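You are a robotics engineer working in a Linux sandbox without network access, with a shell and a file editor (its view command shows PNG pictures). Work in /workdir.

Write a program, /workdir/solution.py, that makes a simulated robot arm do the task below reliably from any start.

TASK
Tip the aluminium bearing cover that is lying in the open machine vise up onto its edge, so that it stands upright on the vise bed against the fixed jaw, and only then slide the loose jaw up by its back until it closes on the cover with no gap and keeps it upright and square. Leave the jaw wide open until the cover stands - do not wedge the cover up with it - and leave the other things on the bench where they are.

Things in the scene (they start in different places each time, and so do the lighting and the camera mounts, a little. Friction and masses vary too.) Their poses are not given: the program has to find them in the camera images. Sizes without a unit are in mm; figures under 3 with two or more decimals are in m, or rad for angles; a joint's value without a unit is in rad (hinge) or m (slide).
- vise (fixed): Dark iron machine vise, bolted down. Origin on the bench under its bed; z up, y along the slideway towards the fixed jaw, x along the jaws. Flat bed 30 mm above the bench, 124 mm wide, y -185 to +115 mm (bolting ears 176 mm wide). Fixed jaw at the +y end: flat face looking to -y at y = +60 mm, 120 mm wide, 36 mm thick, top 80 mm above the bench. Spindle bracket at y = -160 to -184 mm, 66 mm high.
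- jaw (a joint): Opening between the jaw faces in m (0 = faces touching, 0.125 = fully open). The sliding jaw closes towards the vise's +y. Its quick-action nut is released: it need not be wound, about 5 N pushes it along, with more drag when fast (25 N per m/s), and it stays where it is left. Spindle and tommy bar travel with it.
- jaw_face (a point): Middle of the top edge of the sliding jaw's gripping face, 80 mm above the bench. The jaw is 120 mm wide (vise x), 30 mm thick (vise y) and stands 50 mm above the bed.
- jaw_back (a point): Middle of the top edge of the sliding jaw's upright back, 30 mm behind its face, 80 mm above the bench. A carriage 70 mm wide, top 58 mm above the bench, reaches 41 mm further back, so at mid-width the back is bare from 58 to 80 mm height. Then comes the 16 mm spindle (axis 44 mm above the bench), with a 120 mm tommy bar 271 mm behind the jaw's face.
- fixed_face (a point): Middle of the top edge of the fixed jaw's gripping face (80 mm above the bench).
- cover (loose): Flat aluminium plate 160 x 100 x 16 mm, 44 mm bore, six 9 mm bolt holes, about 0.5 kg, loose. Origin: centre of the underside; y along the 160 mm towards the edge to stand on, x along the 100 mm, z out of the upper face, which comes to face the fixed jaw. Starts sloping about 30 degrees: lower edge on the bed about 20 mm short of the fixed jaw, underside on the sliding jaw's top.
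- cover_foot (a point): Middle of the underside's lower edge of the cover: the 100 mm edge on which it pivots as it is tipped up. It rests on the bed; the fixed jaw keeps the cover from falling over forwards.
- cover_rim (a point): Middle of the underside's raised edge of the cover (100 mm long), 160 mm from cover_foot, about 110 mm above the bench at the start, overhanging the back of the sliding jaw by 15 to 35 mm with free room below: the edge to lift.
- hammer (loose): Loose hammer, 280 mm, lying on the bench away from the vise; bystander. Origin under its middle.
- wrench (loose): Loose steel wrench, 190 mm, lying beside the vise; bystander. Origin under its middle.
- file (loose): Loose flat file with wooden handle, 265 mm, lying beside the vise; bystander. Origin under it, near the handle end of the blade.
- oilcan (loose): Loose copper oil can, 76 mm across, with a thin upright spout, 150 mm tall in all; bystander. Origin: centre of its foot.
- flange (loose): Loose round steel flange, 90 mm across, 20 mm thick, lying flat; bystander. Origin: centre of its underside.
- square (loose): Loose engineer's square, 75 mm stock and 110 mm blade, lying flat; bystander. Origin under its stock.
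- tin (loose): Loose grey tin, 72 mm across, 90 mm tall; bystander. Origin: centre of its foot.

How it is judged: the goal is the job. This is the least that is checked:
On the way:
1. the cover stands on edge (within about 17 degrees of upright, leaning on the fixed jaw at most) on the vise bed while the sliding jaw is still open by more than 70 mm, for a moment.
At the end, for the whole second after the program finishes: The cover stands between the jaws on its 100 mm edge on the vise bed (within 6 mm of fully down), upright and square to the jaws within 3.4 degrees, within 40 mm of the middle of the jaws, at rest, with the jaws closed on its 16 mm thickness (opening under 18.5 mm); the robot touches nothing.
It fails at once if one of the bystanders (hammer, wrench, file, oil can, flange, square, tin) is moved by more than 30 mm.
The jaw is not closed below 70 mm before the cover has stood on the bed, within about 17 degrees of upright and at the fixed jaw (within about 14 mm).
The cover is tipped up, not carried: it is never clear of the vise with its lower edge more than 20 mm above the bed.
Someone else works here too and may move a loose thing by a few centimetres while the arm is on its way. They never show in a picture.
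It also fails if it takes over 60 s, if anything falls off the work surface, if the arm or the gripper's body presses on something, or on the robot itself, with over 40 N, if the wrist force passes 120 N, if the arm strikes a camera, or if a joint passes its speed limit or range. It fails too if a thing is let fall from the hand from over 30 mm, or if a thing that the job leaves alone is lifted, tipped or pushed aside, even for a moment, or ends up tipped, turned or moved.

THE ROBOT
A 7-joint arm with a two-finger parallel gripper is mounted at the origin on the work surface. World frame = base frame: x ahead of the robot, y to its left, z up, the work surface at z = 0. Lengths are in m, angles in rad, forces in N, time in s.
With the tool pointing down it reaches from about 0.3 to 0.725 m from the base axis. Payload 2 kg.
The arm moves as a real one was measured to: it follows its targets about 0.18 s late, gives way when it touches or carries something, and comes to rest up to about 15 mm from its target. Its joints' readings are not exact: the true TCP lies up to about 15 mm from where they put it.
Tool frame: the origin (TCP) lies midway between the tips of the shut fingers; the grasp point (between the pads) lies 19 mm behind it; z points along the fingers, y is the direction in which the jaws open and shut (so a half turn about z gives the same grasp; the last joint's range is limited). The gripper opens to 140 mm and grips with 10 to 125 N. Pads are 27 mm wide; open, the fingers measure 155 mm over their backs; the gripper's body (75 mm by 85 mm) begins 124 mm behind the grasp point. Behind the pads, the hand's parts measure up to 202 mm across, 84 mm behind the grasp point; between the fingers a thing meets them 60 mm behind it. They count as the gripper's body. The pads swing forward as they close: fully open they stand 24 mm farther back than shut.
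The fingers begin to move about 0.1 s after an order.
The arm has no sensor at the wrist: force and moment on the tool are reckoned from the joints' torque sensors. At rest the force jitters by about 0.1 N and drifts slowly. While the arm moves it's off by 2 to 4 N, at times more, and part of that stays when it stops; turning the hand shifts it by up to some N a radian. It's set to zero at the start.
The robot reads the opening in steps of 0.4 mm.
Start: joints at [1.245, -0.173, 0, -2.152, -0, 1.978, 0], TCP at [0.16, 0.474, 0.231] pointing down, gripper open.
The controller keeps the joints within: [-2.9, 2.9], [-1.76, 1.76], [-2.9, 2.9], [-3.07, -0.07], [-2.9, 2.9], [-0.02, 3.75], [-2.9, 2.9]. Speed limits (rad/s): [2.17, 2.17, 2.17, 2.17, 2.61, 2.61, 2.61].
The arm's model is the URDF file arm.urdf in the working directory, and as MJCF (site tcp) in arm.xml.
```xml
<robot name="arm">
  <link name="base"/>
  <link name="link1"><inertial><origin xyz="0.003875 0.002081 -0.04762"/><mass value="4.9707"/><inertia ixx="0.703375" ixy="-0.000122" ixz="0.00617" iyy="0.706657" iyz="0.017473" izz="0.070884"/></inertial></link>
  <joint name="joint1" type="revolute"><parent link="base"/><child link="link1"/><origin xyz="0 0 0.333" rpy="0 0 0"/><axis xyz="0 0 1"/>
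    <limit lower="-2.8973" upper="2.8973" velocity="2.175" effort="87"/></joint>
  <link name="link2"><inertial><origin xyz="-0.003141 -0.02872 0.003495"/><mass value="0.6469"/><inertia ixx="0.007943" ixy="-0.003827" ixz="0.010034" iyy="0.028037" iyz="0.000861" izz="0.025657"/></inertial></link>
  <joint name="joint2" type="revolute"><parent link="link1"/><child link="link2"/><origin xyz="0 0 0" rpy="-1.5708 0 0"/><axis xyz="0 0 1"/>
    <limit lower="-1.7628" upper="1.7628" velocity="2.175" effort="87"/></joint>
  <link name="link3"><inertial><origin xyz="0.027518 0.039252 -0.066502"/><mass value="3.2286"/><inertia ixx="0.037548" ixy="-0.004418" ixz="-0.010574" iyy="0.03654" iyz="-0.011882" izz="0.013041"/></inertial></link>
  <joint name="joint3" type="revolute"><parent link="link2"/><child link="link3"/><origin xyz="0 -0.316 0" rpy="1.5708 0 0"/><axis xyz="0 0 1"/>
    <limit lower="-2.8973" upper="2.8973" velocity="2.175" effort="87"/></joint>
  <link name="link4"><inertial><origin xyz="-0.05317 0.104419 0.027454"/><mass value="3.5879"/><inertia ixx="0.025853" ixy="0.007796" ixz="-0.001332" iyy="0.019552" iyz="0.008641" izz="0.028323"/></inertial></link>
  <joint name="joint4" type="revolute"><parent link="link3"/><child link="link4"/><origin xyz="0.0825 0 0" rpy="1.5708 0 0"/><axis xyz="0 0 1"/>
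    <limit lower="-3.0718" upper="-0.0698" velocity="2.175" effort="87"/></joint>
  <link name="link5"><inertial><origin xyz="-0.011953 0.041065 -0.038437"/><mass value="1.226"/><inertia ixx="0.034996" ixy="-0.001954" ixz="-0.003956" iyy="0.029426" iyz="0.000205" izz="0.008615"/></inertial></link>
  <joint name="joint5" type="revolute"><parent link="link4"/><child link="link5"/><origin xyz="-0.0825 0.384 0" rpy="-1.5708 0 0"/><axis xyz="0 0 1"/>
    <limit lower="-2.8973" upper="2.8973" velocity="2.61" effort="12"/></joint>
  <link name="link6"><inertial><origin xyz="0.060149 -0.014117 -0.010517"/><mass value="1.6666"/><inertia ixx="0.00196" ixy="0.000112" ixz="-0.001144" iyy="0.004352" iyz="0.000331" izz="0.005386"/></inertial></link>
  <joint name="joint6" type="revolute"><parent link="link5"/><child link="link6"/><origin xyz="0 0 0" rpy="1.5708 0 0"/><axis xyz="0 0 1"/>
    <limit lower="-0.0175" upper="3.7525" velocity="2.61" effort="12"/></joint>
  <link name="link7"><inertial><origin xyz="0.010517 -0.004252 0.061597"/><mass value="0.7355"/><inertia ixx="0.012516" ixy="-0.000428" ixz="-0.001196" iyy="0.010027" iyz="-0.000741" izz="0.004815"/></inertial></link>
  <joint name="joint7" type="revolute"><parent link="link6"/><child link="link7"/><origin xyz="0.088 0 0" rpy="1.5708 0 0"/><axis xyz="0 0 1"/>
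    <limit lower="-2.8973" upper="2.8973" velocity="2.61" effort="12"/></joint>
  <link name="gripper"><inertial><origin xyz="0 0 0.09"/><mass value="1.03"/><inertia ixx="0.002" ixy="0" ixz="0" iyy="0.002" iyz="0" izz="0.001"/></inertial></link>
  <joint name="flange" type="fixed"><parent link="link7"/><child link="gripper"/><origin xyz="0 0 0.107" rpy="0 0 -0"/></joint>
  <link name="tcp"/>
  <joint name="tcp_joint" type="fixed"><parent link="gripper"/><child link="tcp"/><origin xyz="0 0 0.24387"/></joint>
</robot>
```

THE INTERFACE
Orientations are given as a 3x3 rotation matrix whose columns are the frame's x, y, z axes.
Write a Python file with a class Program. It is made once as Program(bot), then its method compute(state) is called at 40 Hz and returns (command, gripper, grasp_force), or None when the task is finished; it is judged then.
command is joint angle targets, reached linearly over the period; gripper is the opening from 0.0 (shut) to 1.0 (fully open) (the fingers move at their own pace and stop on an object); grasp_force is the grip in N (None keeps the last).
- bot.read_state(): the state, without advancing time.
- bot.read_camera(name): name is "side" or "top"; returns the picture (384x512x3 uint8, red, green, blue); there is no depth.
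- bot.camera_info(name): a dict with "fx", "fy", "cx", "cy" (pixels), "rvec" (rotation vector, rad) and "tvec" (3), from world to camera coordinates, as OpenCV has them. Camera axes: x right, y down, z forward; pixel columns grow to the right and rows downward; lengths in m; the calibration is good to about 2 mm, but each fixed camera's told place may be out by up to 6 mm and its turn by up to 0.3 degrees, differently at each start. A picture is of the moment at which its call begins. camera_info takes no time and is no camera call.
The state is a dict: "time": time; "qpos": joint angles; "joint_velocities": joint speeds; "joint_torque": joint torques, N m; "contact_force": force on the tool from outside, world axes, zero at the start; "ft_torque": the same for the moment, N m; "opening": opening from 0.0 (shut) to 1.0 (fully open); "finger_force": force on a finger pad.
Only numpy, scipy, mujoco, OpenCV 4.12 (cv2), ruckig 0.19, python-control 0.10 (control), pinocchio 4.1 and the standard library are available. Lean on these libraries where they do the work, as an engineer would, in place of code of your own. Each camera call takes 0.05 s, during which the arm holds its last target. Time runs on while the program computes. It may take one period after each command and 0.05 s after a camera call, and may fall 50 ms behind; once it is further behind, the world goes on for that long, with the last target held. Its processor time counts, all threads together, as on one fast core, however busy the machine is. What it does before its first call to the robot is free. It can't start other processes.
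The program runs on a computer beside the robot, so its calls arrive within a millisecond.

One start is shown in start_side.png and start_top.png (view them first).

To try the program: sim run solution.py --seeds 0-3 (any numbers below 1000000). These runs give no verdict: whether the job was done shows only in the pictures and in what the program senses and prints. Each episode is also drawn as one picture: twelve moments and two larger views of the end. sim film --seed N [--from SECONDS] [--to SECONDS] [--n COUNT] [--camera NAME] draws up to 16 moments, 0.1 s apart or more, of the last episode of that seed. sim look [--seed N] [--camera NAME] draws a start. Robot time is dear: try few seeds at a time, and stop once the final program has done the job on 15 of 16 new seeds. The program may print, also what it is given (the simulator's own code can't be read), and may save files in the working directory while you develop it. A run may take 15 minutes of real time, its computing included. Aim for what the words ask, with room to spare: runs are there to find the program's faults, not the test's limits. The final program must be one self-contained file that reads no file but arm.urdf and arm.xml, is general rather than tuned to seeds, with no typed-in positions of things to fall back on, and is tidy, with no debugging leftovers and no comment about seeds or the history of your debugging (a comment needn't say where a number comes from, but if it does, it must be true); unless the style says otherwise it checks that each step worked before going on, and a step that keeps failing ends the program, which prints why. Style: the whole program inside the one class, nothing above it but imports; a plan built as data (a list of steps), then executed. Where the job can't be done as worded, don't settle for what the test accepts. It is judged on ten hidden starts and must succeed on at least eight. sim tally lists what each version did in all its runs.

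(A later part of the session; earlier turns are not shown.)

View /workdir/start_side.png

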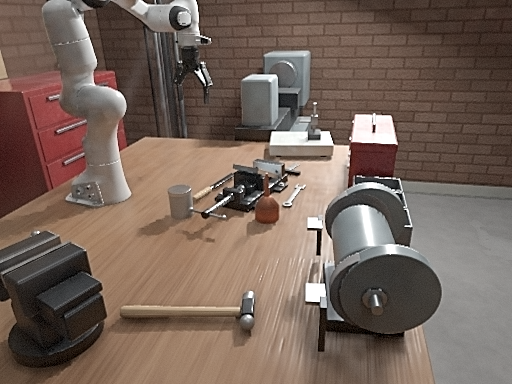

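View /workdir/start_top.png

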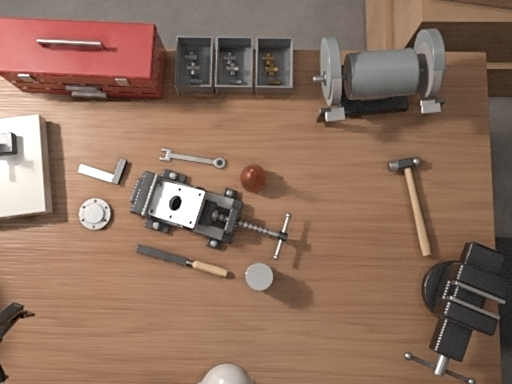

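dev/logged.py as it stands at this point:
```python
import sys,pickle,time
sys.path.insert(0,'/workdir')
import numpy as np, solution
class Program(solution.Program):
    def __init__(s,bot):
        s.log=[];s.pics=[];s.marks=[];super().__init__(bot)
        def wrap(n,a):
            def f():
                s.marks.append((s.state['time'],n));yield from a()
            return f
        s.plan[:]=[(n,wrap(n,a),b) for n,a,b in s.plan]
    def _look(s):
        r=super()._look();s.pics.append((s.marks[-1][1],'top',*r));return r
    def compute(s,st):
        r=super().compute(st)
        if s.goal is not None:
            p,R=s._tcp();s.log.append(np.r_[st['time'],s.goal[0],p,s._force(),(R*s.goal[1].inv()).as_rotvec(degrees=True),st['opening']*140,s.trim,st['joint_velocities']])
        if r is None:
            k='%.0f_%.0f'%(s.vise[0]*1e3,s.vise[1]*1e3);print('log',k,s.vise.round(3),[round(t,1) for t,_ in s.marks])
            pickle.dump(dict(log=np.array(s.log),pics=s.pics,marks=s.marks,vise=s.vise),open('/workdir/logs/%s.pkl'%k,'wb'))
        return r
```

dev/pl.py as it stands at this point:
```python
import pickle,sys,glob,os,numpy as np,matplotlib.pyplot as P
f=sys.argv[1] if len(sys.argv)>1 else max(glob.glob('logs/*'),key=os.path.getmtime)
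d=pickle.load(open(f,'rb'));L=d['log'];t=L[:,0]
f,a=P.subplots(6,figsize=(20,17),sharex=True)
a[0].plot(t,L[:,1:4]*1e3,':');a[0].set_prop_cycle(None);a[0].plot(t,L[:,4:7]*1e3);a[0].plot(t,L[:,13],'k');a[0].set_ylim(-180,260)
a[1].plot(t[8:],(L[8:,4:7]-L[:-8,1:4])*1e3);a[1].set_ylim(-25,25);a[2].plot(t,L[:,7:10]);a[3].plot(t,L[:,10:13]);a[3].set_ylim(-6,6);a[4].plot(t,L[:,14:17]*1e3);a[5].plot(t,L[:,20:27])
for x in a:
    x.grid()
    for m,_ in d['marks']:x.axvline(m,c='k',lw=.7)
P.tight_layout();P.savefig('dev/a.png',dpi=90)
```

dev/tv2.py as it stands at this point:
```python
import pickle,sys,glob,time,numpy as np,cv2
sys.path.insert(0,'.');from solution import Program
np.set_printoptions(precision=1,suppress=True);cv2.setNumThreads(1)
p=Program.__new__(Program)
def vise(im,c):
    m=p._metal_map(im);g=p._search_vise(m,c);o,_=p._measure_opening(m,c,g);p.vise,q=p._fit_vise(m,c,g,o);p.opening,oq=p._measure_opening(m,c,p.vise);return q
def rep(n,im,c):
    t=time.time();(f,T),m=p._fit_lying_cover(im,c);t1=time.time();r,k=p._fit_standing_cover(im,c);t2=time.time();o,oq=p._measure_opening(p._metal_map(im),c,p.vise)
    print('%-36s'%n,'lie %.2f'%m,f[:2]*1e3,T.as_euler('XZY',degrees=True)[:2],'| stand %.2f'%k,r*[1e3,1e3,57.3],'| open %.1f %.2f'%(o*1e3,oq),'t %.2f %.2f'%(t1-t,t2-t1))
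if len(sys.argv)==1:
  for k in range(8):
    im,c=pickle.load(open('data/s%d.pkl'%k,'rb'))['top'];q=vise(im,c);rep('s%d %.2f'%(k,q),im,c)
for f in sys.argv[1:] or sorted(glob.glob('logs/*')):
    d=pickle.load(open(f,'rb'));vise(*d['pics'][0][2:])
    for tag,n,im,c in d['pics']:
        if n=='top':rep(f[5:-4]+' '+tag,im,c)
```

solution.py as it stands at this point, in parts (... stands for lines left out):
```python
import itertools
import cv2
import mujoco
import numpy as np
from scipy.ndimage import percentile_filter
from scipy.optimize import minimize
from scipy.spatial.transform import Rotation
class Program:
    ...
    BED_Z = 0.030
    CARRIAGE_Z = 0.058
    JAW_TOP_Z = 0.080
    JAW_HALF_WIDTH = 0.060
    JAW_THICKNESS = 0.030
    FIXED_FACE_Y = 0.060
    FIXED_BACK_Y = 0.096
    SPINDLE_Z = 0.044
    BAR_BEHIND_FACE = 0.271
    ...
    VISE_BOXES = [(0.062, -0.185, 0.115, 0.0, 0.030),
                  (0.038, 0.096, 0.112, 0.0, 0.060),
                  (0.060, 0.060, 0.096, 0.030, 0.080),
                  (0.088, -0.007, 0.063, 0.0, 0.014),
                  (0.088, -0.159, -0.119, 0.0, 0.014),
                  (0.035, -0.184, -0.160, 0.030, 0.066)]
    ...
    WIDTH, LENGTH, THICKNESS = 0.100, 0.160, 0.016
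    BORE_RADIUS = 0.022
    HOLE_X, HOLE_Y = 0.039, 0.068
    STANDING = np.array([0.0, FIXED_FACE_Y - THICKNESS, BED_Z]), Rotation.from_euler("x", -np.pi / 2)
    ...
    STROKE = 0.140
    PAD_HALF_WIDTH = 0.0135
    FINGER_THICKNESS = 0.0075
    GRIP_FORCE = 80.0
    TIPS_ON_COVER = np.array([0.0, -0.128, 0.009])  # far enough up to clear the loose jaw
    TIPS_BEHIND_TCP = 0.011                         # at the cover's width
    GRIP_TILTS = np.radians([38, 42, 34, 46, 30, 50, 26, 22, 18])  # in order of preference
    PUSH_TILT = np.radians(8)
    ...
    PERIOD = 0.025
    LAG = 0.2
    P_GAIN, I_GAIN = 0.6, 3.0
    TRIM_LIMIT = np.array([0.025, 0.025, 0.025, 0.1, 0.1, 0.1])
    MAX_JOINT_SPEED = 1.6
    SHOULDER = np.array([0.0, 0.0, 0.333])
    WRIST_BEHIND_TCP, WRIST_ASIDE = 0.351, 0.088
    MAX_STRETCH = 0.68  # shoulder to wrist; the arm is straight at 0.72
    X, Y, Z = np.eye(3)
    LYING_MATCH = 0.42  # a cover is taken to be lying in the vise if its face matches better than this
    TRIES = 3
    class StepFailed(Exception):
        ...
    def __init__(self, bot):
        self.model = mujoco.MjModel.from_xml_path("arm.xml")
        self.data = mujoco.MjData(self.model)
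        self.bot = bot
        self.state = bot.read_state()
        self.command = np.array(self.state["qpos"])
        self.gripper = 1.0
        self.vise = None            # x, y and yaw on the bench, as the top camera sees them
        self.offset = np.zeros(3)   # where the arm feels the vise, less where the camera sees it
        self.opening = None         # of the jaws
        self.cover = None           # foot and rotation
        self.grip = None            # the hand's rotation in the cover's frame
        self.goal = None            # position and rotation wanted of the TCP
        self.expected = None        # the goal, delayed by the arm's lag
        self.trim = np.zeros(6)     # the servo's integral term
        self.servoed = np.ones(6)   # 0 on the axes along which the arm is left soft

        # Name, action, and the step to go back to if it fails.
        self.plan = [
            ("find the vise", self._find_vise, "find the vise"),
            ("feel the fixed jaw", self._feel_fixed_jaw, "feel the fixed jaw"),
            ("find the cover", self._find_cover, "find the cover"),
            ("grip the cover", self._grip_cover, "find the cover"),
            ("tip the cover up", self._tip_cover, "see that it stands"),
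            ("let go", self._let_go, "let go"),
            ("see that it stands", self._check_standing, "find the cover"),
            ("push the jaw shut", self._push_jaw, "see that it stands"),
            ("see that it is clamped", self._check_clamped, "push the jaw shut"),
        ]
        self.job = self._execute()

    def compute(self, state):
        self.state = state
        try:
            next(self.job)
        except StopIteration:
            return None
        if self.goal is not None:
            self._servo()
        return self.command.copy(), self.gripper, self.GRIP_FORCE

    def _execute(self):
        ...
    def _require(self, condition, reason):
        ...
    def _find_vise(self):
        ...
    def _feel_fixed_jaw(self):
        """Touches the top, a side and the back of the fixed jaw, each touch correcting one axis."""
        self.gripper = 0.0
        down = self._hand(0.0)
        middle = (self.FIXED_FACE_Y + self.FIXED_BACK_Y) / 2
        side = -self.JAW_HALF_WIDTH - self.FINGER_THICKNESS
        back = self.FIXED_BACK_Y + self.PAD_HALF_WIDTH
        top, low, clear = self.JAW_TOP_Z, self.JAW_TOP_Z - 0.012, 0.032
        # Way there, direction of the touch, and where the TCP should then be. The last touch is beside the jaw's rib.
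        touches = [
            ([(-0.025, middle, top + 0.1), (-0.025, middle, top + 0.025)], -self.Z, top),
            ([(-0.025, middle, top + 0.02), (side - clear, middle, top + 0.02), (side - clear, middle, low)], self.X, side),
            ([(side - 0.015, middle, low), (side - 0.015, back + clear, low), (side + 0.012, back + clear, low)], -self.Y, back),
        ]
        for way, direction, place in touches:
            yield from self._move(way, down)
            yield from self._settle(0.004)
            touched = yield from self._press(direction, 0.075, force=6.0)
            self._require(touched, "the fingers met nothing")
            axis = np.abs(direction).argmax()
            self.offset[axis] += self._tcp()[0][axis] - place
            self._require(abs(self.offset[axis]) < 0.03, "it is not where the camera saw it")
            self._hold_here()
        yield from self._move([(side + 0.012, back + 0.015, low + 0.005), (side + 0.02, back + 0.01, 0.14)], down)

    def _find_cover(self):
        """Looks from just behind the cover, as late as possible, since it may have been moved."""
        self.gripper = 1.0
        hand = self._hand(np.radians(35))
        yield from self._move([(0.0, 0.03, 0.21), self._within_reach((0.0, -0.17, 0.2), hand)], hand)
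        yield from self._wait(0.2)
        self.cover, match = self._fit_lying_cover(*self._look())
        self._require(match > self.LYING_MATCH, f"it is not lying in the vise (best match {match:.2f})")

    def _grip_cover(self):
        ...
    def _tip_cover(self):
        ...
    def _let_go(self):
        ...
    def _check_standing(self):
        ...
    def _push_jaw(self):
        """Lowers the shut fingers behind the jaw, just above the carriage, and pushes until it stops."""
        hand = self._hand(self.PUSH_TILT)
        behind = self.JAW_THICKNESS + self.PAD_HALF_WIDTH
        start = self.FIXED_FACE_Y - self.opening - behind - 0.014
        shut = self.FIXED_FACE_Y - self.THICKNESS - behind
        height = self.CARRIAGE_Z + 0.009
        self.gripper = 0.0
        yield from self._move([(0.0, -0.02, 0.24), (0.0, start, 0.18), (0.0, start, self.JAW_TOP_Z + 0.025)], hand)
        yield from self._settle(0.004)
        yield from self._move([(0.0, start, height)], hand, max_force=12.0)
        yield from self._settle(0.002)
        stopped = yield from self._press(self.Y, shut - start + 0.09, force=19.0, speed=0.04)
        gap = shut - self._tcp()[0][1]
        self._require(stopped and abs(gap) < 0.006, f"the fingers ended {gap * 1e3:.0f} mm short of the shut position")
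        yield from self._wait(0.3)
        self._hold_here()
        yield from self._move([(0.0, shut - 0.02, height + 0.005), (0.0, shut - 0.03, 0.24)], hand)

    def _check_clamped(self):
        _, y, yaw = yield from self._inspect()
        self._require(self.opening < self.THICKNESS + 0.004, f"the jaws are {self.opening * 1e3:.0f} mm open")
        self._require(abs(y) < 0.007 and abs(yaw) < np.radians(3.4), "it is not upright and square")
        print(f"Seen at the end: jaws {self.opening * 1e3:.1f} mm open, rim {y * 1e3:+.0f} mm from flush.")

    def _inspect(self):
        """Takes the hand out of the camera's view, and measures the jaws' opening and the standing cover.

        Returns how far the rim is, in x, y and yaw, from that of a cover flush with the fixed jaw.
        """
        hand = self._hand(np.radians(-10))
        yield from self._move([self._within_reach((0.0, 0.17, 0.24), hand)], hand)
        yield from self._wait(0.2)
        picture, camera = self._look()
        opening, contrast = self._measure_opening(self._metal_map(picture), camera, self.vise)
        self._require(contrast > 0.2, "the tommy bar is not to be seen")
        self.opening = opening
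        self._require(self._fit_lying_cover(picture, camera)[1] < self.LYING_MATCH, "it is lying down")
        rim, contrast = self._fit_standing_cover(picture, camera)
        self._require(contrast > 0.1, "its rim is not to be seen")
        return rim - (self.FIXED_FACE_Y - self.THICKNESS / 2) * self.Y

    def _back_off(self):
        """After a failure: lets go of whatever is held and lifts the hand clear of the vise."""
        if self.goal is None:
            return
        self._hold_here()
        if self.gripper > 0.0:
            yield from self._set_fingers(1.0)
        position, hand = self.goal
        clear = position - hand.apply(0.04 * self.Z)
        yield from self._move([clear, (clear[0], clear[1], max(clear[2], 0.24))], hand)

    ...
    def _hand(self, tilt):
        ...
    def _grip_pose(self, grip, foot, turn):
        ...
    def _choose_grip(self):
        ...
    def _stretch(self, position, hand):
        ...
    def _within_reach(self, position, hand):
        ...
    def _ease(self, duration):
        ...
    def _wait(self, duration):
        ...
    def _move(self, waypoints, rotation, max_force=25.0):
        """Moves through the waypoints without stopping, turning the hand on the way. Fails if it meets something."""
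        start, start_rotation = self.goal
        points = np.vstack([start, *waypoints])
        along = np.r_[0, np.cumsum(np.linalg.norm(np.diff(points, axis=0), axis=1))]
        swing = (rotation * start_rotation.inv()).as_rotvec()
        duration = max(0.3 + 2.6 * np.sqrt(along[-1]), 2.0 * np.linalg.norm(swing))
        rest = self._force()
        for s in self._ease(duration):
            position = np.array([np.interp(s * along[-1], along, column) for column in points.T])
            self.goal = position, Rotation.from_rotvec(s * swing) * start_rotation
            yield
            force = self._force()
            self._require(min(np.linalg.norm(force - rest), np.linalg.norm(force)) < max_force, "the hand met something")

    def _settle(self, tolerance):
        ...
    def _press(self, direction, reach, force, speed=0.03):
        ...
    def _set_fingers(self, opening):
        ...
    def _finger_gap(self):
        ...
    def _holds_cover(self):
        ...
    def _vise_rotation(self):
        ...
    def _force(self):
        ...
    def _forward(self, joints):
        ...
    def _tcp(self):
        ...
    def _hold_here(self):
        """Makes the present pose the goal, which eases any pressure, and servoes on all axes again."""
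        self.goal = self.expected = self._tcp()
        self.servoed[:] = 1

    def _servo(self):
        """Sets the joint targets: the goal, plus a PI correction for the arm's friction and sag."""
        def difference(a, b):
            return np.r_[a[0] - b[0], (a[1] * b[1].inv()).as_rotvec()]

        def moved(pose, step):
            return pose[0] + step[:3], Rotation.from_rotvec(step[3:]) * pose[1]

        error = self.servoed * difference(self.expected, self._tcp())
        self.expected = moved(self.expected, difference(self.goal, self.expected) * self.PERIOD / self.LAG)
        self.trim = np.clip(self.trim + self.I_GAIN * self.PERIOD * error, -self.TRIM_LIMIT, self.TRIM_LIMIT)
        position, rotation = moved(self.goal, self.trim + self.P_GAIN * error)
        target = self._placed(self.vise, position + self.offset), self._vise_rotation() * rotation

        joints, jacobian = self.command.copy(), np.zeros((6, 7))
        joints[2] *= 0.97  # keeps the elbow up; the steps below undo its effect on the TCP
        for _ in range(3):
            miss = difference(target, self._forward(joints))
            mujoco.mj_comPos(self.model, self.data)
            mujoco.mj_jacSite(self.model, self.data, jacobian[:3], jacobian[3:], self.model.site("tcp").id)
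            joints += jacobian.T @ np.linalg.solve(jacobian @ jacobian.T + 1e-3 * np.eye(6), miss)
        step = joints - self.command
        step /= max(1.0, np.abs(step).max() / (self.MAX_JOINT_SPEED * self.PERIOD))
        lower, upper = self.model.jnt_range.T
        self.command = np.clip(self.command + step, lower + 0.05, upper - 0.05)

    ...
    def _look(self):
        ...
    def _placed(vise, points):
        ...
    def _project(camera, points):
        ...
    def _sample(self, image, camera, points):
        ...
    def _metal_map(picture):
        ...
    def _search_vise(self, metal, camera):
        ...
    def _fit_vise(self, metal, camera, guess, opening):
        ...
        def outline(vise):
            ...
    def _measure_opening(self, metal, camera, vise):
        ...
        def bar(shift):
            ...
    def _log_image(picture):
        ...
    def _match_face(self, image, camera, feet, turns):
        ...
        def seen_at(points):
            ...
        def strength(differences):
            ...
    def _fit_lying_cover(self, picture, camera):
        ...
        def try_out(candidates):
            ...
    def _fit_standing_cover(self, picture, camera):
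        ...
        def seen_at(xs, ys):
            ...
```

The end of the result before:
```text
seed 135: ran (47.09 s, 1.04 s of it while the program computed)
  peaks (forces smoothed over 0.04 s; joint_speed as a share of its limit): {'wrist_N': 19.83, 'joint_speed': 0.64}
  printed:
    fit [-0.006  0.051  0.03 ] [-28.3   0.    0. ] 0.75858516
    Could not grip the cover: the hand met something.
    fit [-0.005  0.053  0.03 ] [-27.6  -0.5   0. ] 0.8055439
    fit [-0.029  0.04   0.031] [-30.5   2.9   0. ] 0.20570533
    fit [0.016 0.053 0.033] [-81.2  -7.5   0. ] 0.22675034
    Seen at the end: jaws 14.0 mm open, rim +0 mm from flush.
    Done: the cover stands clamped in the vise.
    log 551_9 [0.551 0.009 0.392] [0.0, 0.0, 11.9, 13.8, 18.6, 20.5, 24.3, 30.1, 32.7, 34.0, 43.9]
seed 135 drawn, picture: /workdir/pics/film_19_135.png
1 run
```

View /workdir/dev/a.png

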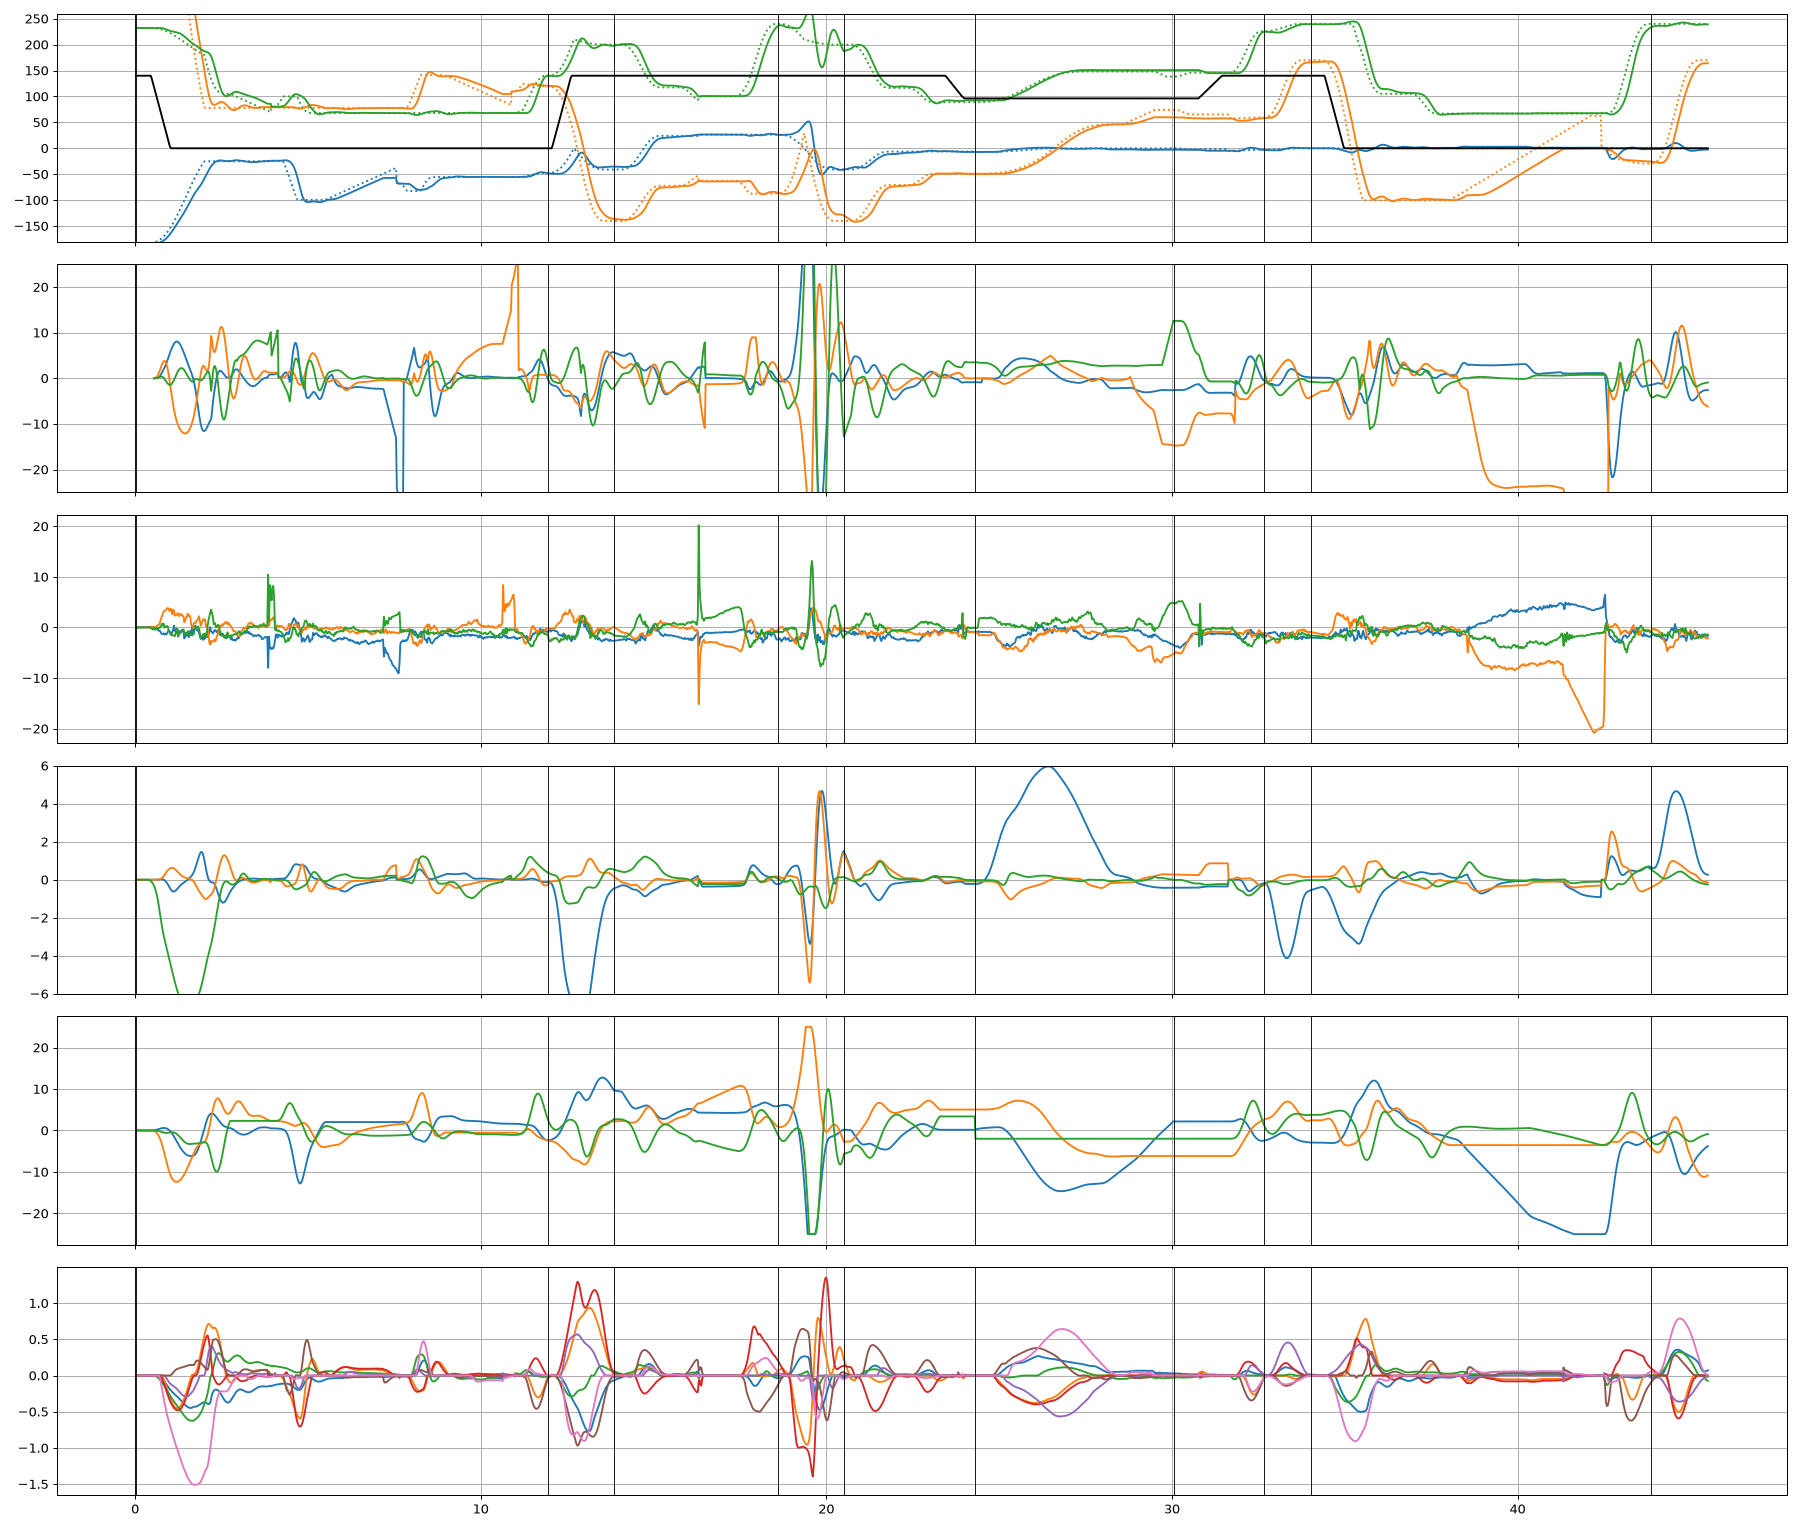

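```bash
cd /workdir; python - <<'E'
s=open('solution.py').read()
def R(a,b):
    global s
    assert s.count(a)==1,a
    s=s.replace(a,b)
R("(side + 0.02, back + 0.01, 0.14)]","(side + 0.02, back + 0.01, 0.17)]")
R("[(0.0, 0.03, 0.21), self._within_reach((0.0, -0.17, 0.2), hand)]","[self._within_reach((0.0, -0.17, 0.2), hand)]")
R('''        self.goal = self.expected = self._tcp()
''','''        self.goal = self.expected = self._tcp()
        self.trim[:] = 0
''')
R('''        stopped = yield from''','''        self.servoed[0] = 0  # friction holds the fingers sideways
        stopped = yield from''')
R('''            next(self.job)
''','''            if not self.catching_up:
                next(self.job)
''')
R('''        step /= max(1.0, np.abs(step).max() / (self.MAX_JOINT_SPEED * self.PERIOD))
        lower, upper = self.model.jnt_range.T
        self.command = np.clip(self.command + step, lower + 0.05, upper - 0.05)
''','''        excess = np.abs(step).max() / (self.MAX_JOINT_SPEED * self.PERIOD)
        self.catching_up = excess > 1.5 and not self.catching_up
        self.command = self.command + step / max(excess, 1.0)
''')
R('''        step = joints - self.command
''','''        lower, upper = self.model.jnt_range.T
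        step = np.clip(joints, lower + 0.05, upper - 0.05) - self.command
''')
R('''on the axes along which the arm is left soft
''','''on the axes along which the arm is left soft
        self.catching_up = False    # the plan waits a period when the joint targets fall behind it
''')
R("0.3 + 2.6 * np.sqrt(along[-1]), 2.0 *","0.3 + 2.8 * np.sqrt(along[-1]), 2.8 *")
open('solution.py','w').write(s)
E
cat solution.py | sed -n 1,260p; sim run dev/logged.py --seeds 120; python dev/pl.py
```

View /workdir/dev/a.png

```text
import itertools

import cv2
import mujoco
import numpy as np
from scipy.ndimage import percentile_filter
from scipy.optimize import minimize
from scipy.spatial.transform import Rotation


class Program:
    """Stands the bearing cover up in the vise, then pushes the loose jaw shut on it.

    The top camera finds the vise and the cover, and three touches on the fixed jaw tie
    that picture to the arm's own readings. The hand grips the cover's sides near the rim
    and turns it about its foot; the shut fingers then push the jaw by its back.

    Poses are in the vise's frame, in m and rad. A hand's tilt is about the vise's x axis:
    0 points straight down, positive points towards the fixed jaw.
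    """

    # The vise.
    BED_Z = 0.030
    CARRIAGE_Z = 0.058
    JAW_TOP_Z = 0.080
    JAW_HALF_WIDTH = 0.060
    JAW_THICKNESS = 0.030
    FIXED_FACE_Y = 0.060
    FIXED_BACK_Y = 0.096
    SPINDLE_Z = 0.044
    BAR_BEHIND_FACE = 0.271
    # Its outline as boxes: half width, y from, y to, z from, z to.
    VISE_BOXES = [(0.062, -0.185, 0.115, 0.0, 0.030),
                  (0.038, 0.096, 0.112, 0.0, 0.060),
                  (0.060, 0.060, 0.096, 0.030, 0.080),
                  (0.088, -0.007, 0.063, 0.0, 0.014),
                  (0.088, -0.159, -0.119, 0.0, 0.014),
                  (0.035, -0.184, -0.160, 0.030, 0.066)]

    # The cover. Its frame here has its origin at the foot, y from rim to foot, z out of the upper face.
    WIDTH, LENGTH, THICKNESS = 0.100, 0.160, 0.016
    BORE_RADIUS = 0.022
    HOLE_X, HOLE_Y = 0.039, 0.068
    STANDING = np.array([0.0, FIXED_FACE_Y - THICKNESS, BED_Z]), Rotation.from_euler("x", -np.pi / 2)

    # The hand.
    STROKE = 0.140
    PAD_HALF_WIDTH = 0.0135
    FINGER_THICKNESS = 0.0075
    GRIP_FORCE = 80.0
    TIPS_ON_COVER = np.array([0.0, -0.128, 0.009])  # far enough up to clear the loose jaw
    TIPS_BEHIND_TCP = 0.011                         # at the cover's width
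    GRIP_TILTS = np.radians([38, 42, 34, 46, 30, 50, 26, 22, 18])  # in order of preference
    PUSH_TILT = np.radians(8)

    # The arm.
    PERIOD = 0.025
    LAG = 0.2
    P_GAIN, I_GAIN = 0.6, 3.0
    TRIM_LIMIT = np.array([0.025, 0.025, 0.025, 0.1, 0.1, 0.1])
    MAX_JOINT_SPEED = 1.6
    SHOULDER = np.array([0.0, 0.0, 0.333])
    WRIST_BEHIND_TCP, WRIST_ASIDE = 0.351, 0.088
    MAX_STRETCH = 0.68  # shoulder to wrist; the arm is straight at 0.72
    X, Y, Z = np.eye(3)

    LYING_MATCH = 0.42  # a cover is taken to be lying in the vise if its face matches better than this
    TRIES = 3

    class StepFailed(Exception):
        """A step found that it had not worked."""

    def __init__(self, bot):
        self.model = mujoco.MjModel.from_xml_path("arm.xml")
        self.data = mujoco.MjData(self.model)
        self.bot = bot
        self.state = bot.read_state()
        self.command = np.array(self.state["qpos"])
        self.gripper = 1.0
        self.vise = None            # x, y and yaw on the bench, as the top camera sees them
        self.offset = np.zeros(3)   # where the arm feels the vise, less where the camera sees it
        self.opening = None         # of the jaws
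        self.cover = None           # foot and rotation
        self.grip = None            # the hand's rotation in the cover's frame
        self.goal = None            # position and rotation wanted of the TCP
        self.expected = None        # the goal, delayed by the arm's lag
        self.trim = np.zeros(6)     # the servo's integral term
        self.servoed = np.ones(6)   # 0 on the axes along which the arm is left soft
        self.catching_up = False    # the plan waits a period when the joint targets fall behind it

        # Name, action, and the step to go back to if it fails.
        self.plan = [
            ("find the vise", self._find_vise, "find the vise"),
            ("feel the fixed jaw", self._feel_fixed_jaw, "feel the fixed jaw"),
            ("find the cover", self._find_cover, "find the cover"),
            ("grip the cover", self._grip_cover, "find the cover"),
            ("tip the cover up", self._tip_cover, "see that it stands"),
            ("let go", self._let_go, "let go"),
            ("see that it stands", self._check_standing, "find the cover"),
            ("push the jaw shut", self._push_jaw, "see that it stands"),
            ("see that it is clamped", self._check_clamped, "push the jaw shut"),
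        ]
        self.job = self._execute()

    def compute(self, state):
        self.state = state
        try:
            if not self.catching_up:
                next(self.job)
        except StopIteration:
            return None
        if self.goal is not None:
            self._servo()
        return self.command.copy(), self.gripper, self.GRIP_FORCE

    def _execute(self):
        """Runs the plan. Like the steps and moves below, it yields once per control period."""
        names = [name for name, _, _ in self.plan]
        failures = dict.fromkeys(names, 0)
        index = 0
        while index < len(self.plan):
            name, action, fallback = self.plan[index]
            try:
                yield from action()
                index += 1
            except self.StepFailed as reason:
                failures[name] += 1
                print(f"Could not {name}: {reason}.")
                yield from self._back_off()
                if failures[name] == self.TRIES:
                    print(f"Giving up: '{name}' failed {self.TRIES} times.")
                    return
                index = names.index(fallback)
        print("Done: the cover stands clamped in the vise.")

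    def _require(self, condition, reason):
        if not condition:
            raise self.StepFailed(reason)

    # ------------------------------------------------------------------ steps

    def _find_vise(self):
        yield
        picture, camera = self._look()
        metal = self._metal_map(picture)
        guess = self._search_vise(metal, camera)
        opening, _ = self._measure_opening(metal, camera, guess)
        vise, match = self._fit_vise(metal, camera, guess, opening)
        self._require(match > 0.45, f"nothing matches its outline (best {match:.2f})")
        self.opening, contrast = self._measure_opening(metal, camera, vise)
        self._require(contrast > 0.2, "its tommy bar is not to be seen")
        self._require(self.opening > 0.075, f"its jaws are only {self.opening * 1e3:.0f} mm open")
        self.vise = vise
        self._hold_here()

    def _feel_fixed_jaw(self):
        """Touches the top, a side and the back of the fixed jaw, each touch correcting one axis."""
        self.gripper = 0.0
        down = self._hand(0.0)
        middle = (self.FIXED_FACE_Y + self.FIXED_BACK_Y) / 2
        side = -self.JAW_HALF_WIDTH - self.FINGER_THICKNESS
        back = self.FIXED_BACK_Y + self.PAD_HALF_WIDTH
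        top, low, clear = self.JAW_TOP_Z, self.JAW_TOP_Z - 0.012, 0.032
        # Way there, direction of the touch, and where the TCP should then be. The last touch is beside the jaw's rib.
        touches = [
            ([(-0.025, middle, top + 0.1), (-0.025, middle, top + 0.025)], -self.Z, top),
            ([(-0.025, middle, top + 0.02), (side - clear, middle, top + 0.02), (side - clear, middle, low)], self.X, side),
            ([(side - 0.015, middle, low), (side - 0.015, back + clear, low), (side + 0.012, back + clear, low)], -self.Y, back),
        ]
        for way, direction, place in touches:
            yield from self._move(way, down)
            yield from self._settle(0.004)
            touched = yield from self._press(direction, 0.075, force=6.0)
            self._require(touched, "the fingers met nothing")
            axis = np.abs(direction).argmax()
            self.offset[axis] += self._tcp()[0][axis] - place
            self._require(abs(self.offset[axis]) < 0.03, "it is not where the camera saw it")
            self._hold_here()
        yield from self._move([(side + 0.012, back + 0.015, low + 0.005), (side + 0.02, back + 0.01, 0.17)], down)

    def _find_cover(self):
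        """Looks from just behind the cover, as late as possible, since it may have been moved."""
        self.gripper = 1.0
        hand = self._hand(np.radians(35))
        yield from self._move([self._within_reach((0.0, -0.17, 0.2), hand)], hand)
        yield from self._wait(0.2)
        self.cover, match = self._fit_lying_cover(*self._look())
        self._require(match > self.LYING_MATCH, f"it is not lying in the vise (best match {match:.2f})")

    def _grip_cover(self):
        self.grip = self._choose_grip()
        position, hand = self._grip_pose(self.grip, *self.cover)
        yield from self._move([position - hand.apply(0.035 * self.Z)], hand)
        yield from self._settle(0.004)
        yield from self._move([position], hand, max_force=12.0)
        yield from self._settle(0.002)
        self.servoed[:] = 0
        yield from self._set_fingers(0.6)
        self._require(self._holds_cover(), f"the fingers stopped at {self._finger_gap() * 1e3:.0f} mm")

    def _tip_cover(self):
        """Turns the cover about its foot, which stays on the bed, and slides it flush with the fixed jaw."""
        foot, turn = self.cover
        # The grip may have drawn the hand aside a little: start from where it is.
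        foot = foot + self.X * (self._tcp()[0] - self._grip_pose(self.grip, foot, turn)[0])
        end = self.STANDING[0] - 0.002 * self.Y
        swing = (self.STANDING[1] * turn.inv()).as_rotvec()
        self.servoed[:] = 1
        self.servoed[2] = 0  # soft in height, so that the bed, not the servo, sets the foot's height
        self.trim[2] = -0.002
        path = [self._grip_pose(self.grip, foot + min(2.0 * s, 1.0) * (end - foot), Rotation.from_rotvec(s * swing) * turn)
                for s in self._ease(4.0)]
        for done, pose in enumerate(path):
            self.goal = pose
            yield
            if np.linalg.norm(self._force()) > 35:
                for earlier in path[done::-1]:
                    self.goal = earlier
                    yield
                raise self.StepFailed("it jammed, and was laid down again")
        yield from self._wait(0.3)
        # The arm is soft enough for either the force or the reach to end this with the cover flush.
        yield from self._press(self.Y, 0.028, force=6.0)
        self._require((yield from self._press(-self.Z, 0.025, force=3.0)), "its foot is not on the bed")
        yield from self._wait(0.2)
        miss = self._tcp()[0] - self._grip_pose(self.grip, *self.STANDING)[0]
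        self._require(self._holds_cover(), "it slipped from the fingers")
        self._require(np.linalg.norm(miss) < 0.015, "it stopped short of standing")

    def _let_go(self):
        position, hand = self._tcp()
        self.servoed[:] = 0
        yield from self._move([position + 0.4 * (self.goal[0] - position)], self.goal[1])
        yield from self._set_fingers(1.0)
        self._require(self._finger_gap() > self.WIDTH + 0.02, "the fingers did not open")
        self._hold_here()
        yield from self._move([position + 0.075 * self.Z], hand)

    def _check_standing(self):
        x, y, _ = yield from self._inspect()
        self._require(abs(x) < 0.03 and -0.008 < y < 0.025, f"its rim is ({x * 1e3:.0f}, {y * 1e3:.0f}) mm out of place")

    def _push_jaw(self):
        """Lowers the shut fingers behind the jaw, just above the carriage, and pushes until it stops."""
        hand = self._hand(self.PUSH_TILT)
        behind = self.JAW_THICKNESS + self.PAD_HALF_WIDTH
        start = self.FIXED_FACE_Y - self.opening - behind - 0.014
        shut = self.FIXED_FACE_Y - self.THICKNESS - behind
        height = self.CARRIAGE_Z + 0.009
        self.gripper = 0.0
        yield from self._move([(0.0, -0.02, 0.24), (0.0, start, 0.18), (0.0, start, self.JAW_TOP_Z + 0.025)], hand)
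        yield from self._settle(0.004)
        yield from self._move([(0.0, start, height)], hand, max_force=12.0)
        yield from self._settle(0.002)
        self.servoed[0] = 0  # friction holds the fingers sideways
        stopped = yield from self._press(self.Y, shut - start + 0.09, force=19.0, speed=0.04)
        gap = shut - self._tcp()[0][1]
        self._require(stopped and abs(gap) < 0.006, f"the fingers ended {gap * 1e3:.0f} mm short of the shut position")
        yield from self._wait(0.3)
        self._hold_here()
seed 120: ran (40.88 s, 0.88 s of it while the program computed)
  peaks (forces smoothed over 0.04 s; joint_speed as a share of its limit): {'wrist_N': 20.58, 'joint_speed': 0.56}
  printed:
    Seen at the end: jaws 16.0 mm open, rim -1 mm from flush.
    Done: the cover stands clamped in the vise.
    log 591_-44 [ 0.591 -0.044  0.108] [0.0, 0.0, 12.1, 14.0, 17.7, 23.5, 26.2, 27.6, 37.5]
seed 120 drawn, picture: /workdir/pics/film_20_120.png
1 run
```

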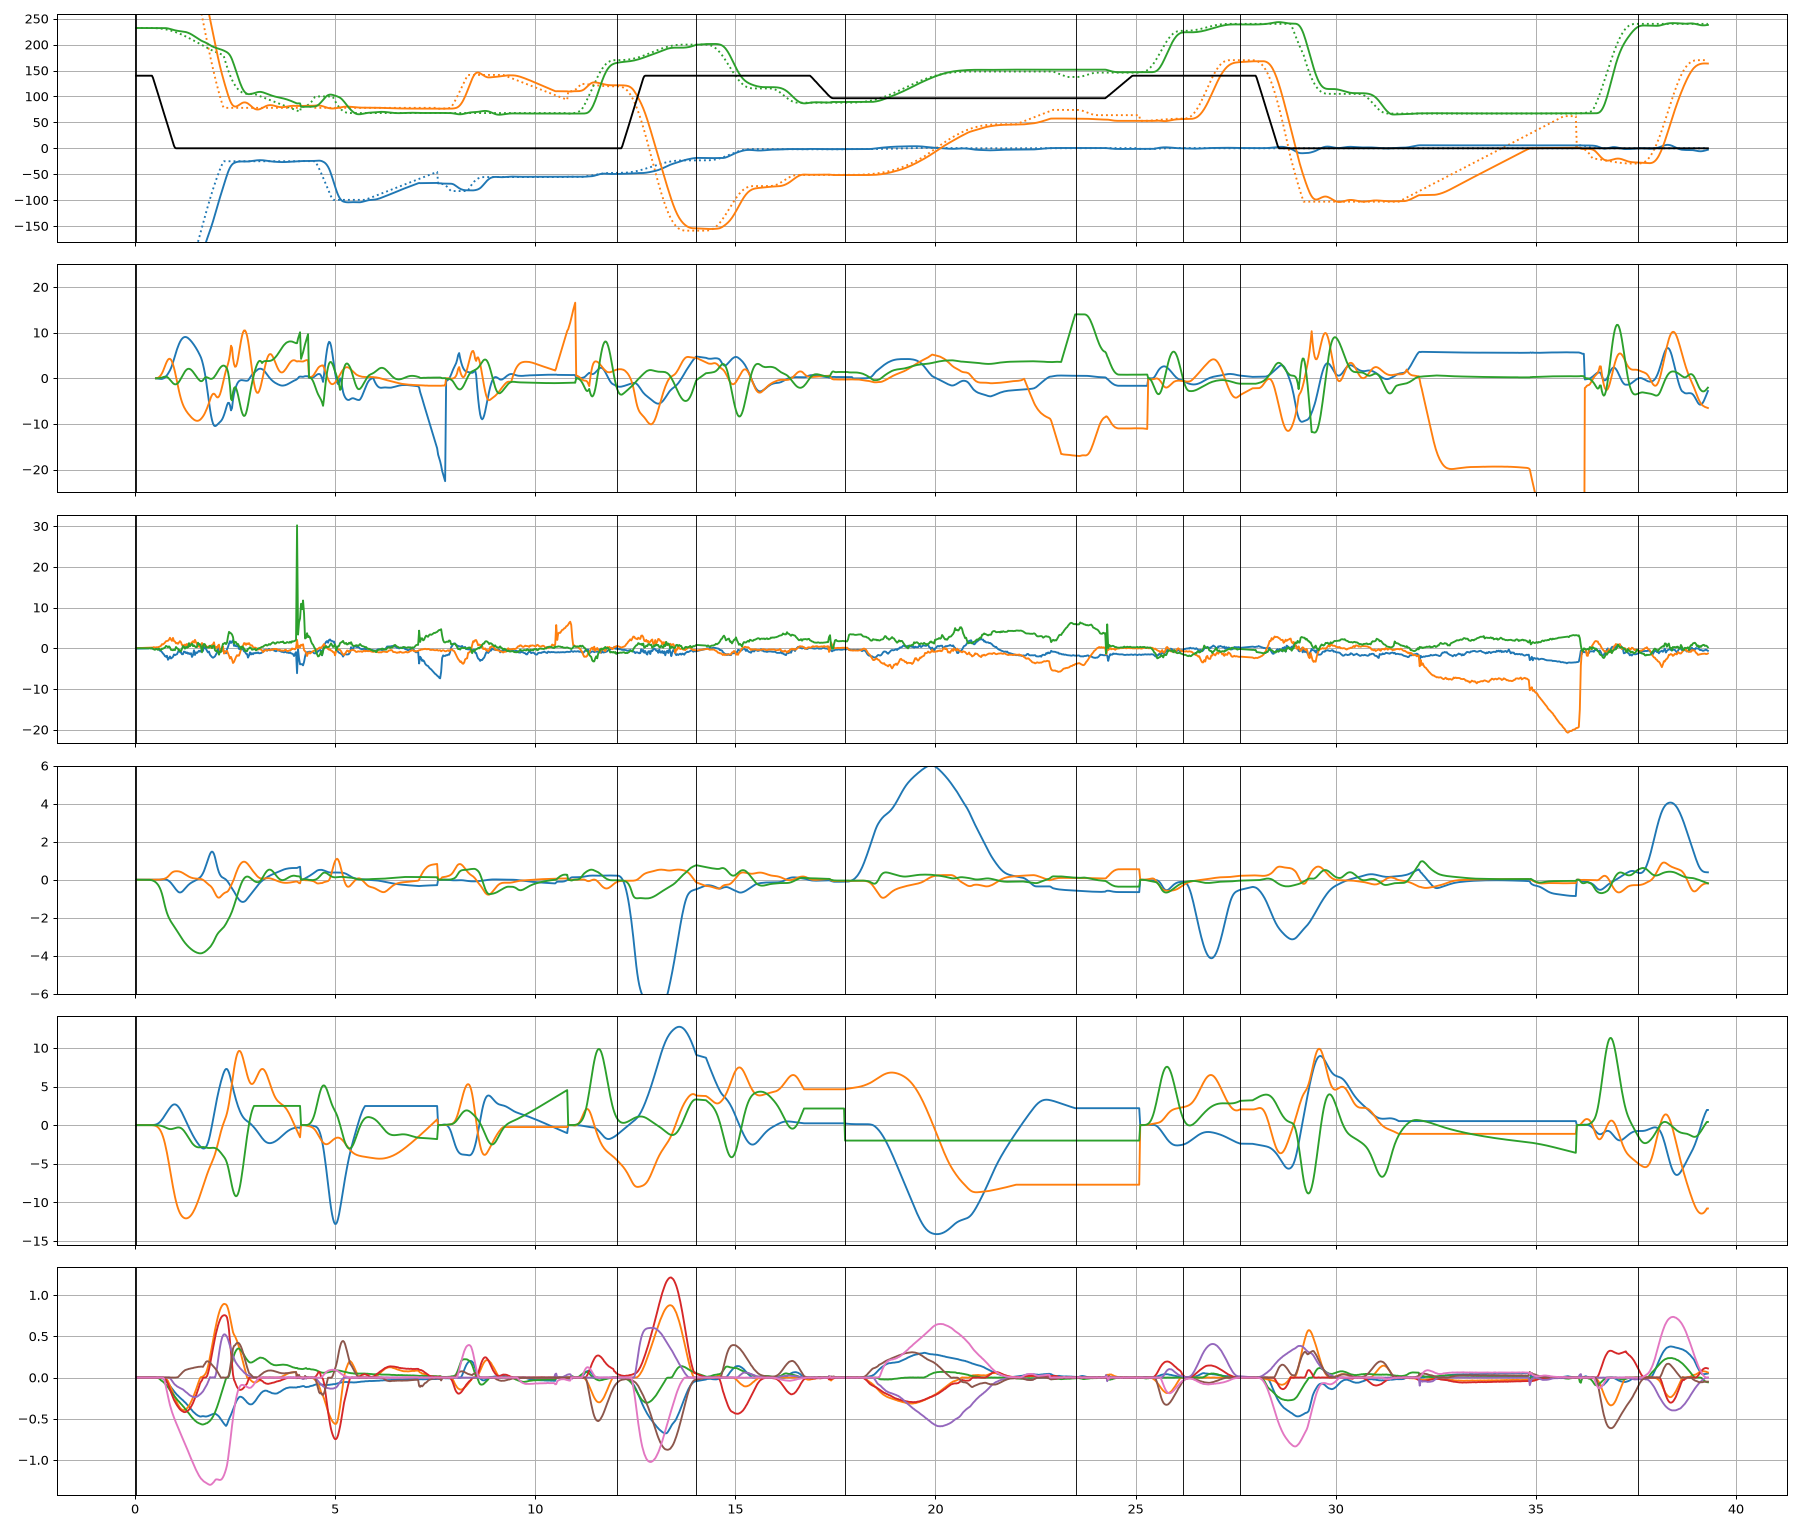

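```bash
cd /workdir; python - <<'E'
s=open('solution.py').read()
def R(a,b):
    global s
    assert s.count(a)==1,a
    s=s.replace(a,b)
R("max(clear[2], 0.24))], hand)","max(clear[2], 0.24))], hand, max_force=np.inf)")
R("np.linalg.norm(miss) < 0.015,","miss[1] > -0.008 and abs(miss[2]) < 0.015,")
R('''        print(f"Seen at the end: jaws {self.opening * 1e3:.1f} mm open, rim {y * 1e3:+.0f} mm from flush.")
''','')
R('''        return rim - (self.FIXED_FACE_Y - self.THICKNESS / 2) * self.Y
''','''        x, y, yaw = rim - (0.0, self.FIXED_FACE_Y - self.THICKNESS / 2, 0.0)
        print(f"The cover stands {x * 1e3:+.0f} mm from the middle, {y * 1e3:+.0f} mm from flush and "
              f"{np.degrees(yaw):+.1f} degrees from square; the jaws are {opening * 1e3:.1f} mm open.")
        return x, y, yaw
''')
open('solution.py','w').write(s)
E
python dev/tv2.py logs/551_9.pkl logs/591_-44.pkl | grep see; sim run solution.py --seeds 5000-5003
```

```text
551_9 see that it stands             lie 0.20 [-28.6  39. ] [-31.    2.9] | stand 0.37 [-6.  51.  -1.5] | open 103.0 0.73 t 0.19 0.10
551_9 see that it is clamped         lie 0.19 [-27.   16.4] [-38.9  -6.5] | stand 0.40 [-6. 52.  0.] | open 14.0 0.81 t 0.19 0.10
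591_-44 see that it stands           lie 0.32 [-30.8  29.2] [-33.3  -2. ] | stand 0.44 [-8. 51.  0.] | open 105.5 0.88 t 0.18 0.10
591_-44 see that it is clamped       lie 0.25 [-18.   27.8] [-31.8 -10.5] | stand 0.32 [-6.  51.   1.5] | open 16.0 0.90 t 0.19 0.10
seed 5000: ran (40.48 s, 0.86 s of it while the program computed)
  peaks (forces smoothed over 0.04 s; joint_speed as a share of its limit): {'wrist_N': 19.68, 'joint_speed': 0.47}
  printed:
    The cover stands -2 mm from the middle, -1 mm from flush and -1.5 degrees from square; the jaws are 104.0 mm open.
    The cover stands -2 mm from the middle, -2 mm from flush and +0.0 degrees from square; the jaws are 17.5 mm open.
    Done: the cover stands clamped in the vise.
seed 5001: ran (39.87 s, 0.87 s of it while the program computed)
  peaks (forces smoothed over 0.04 s; joint_speed as a share of its limit): {'wrist_N': 19.43, 'joint_speed': 0.47}
  printed:
    The cover stands -4 mm from the middle, -1 mm from flush and +0.0 degrees from square; the jaws are 105.0 mm open.
    The cover stands -4 mm from the middle, +0 mm from flush and +1.5 degrees from square; the jaws are 15.0 mm open.
    Done: the cover stands clamped in the vise.
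seed 5002: ran (40.71 s, 0.88 s of it while the program computed)
  peaks (forces smoothed over 0.04 s; joint_speed as a share of its limit): {'wrist_N': 20.06, 'joint_speed': 0.55}
  printed:
    The cover stands +0 mm from the middle, -6 mm from flush and +0.0 degrees from square; the jaws are 105.0 mm open.
    The cover stands +2 mm from the middle, -1 mm from flush and +0.0 degrees from square; the jaws are 17.0 mm open.
    Done: the cover stands clamped in the vise.
seed 5003: ran (39.68 s, 0.91 s of it while the program computed)
  peaks (forces smoothed over 0.04 s; joint_speed as a share of its limit): {'wrist_N': 20.31, 'joint_speed': 0.46}
  printed:
    The cover stands -2 mm from the middle, -1 mm from flush and -1.5 degrees from square; the jaws are 103.5 mm open.
    The cover stands -4 mm from the middle, +2 mm from flush and +0.0 degrees from square; the jaws are 14.5 mm open.
    Done: the cover stands clamped in the vise.
seed 5000 drawn, picture: /workdir/pics/film_24_5000.png
seed 5001 drawn, picture: /workdir/pics/film_24_5001.png
seed 5002 drawn, picture: /workdir/pics/film_24_5002.png
seed 5003 drawn, picture: /workdir/pics/film_24_5003.png
4 run
```

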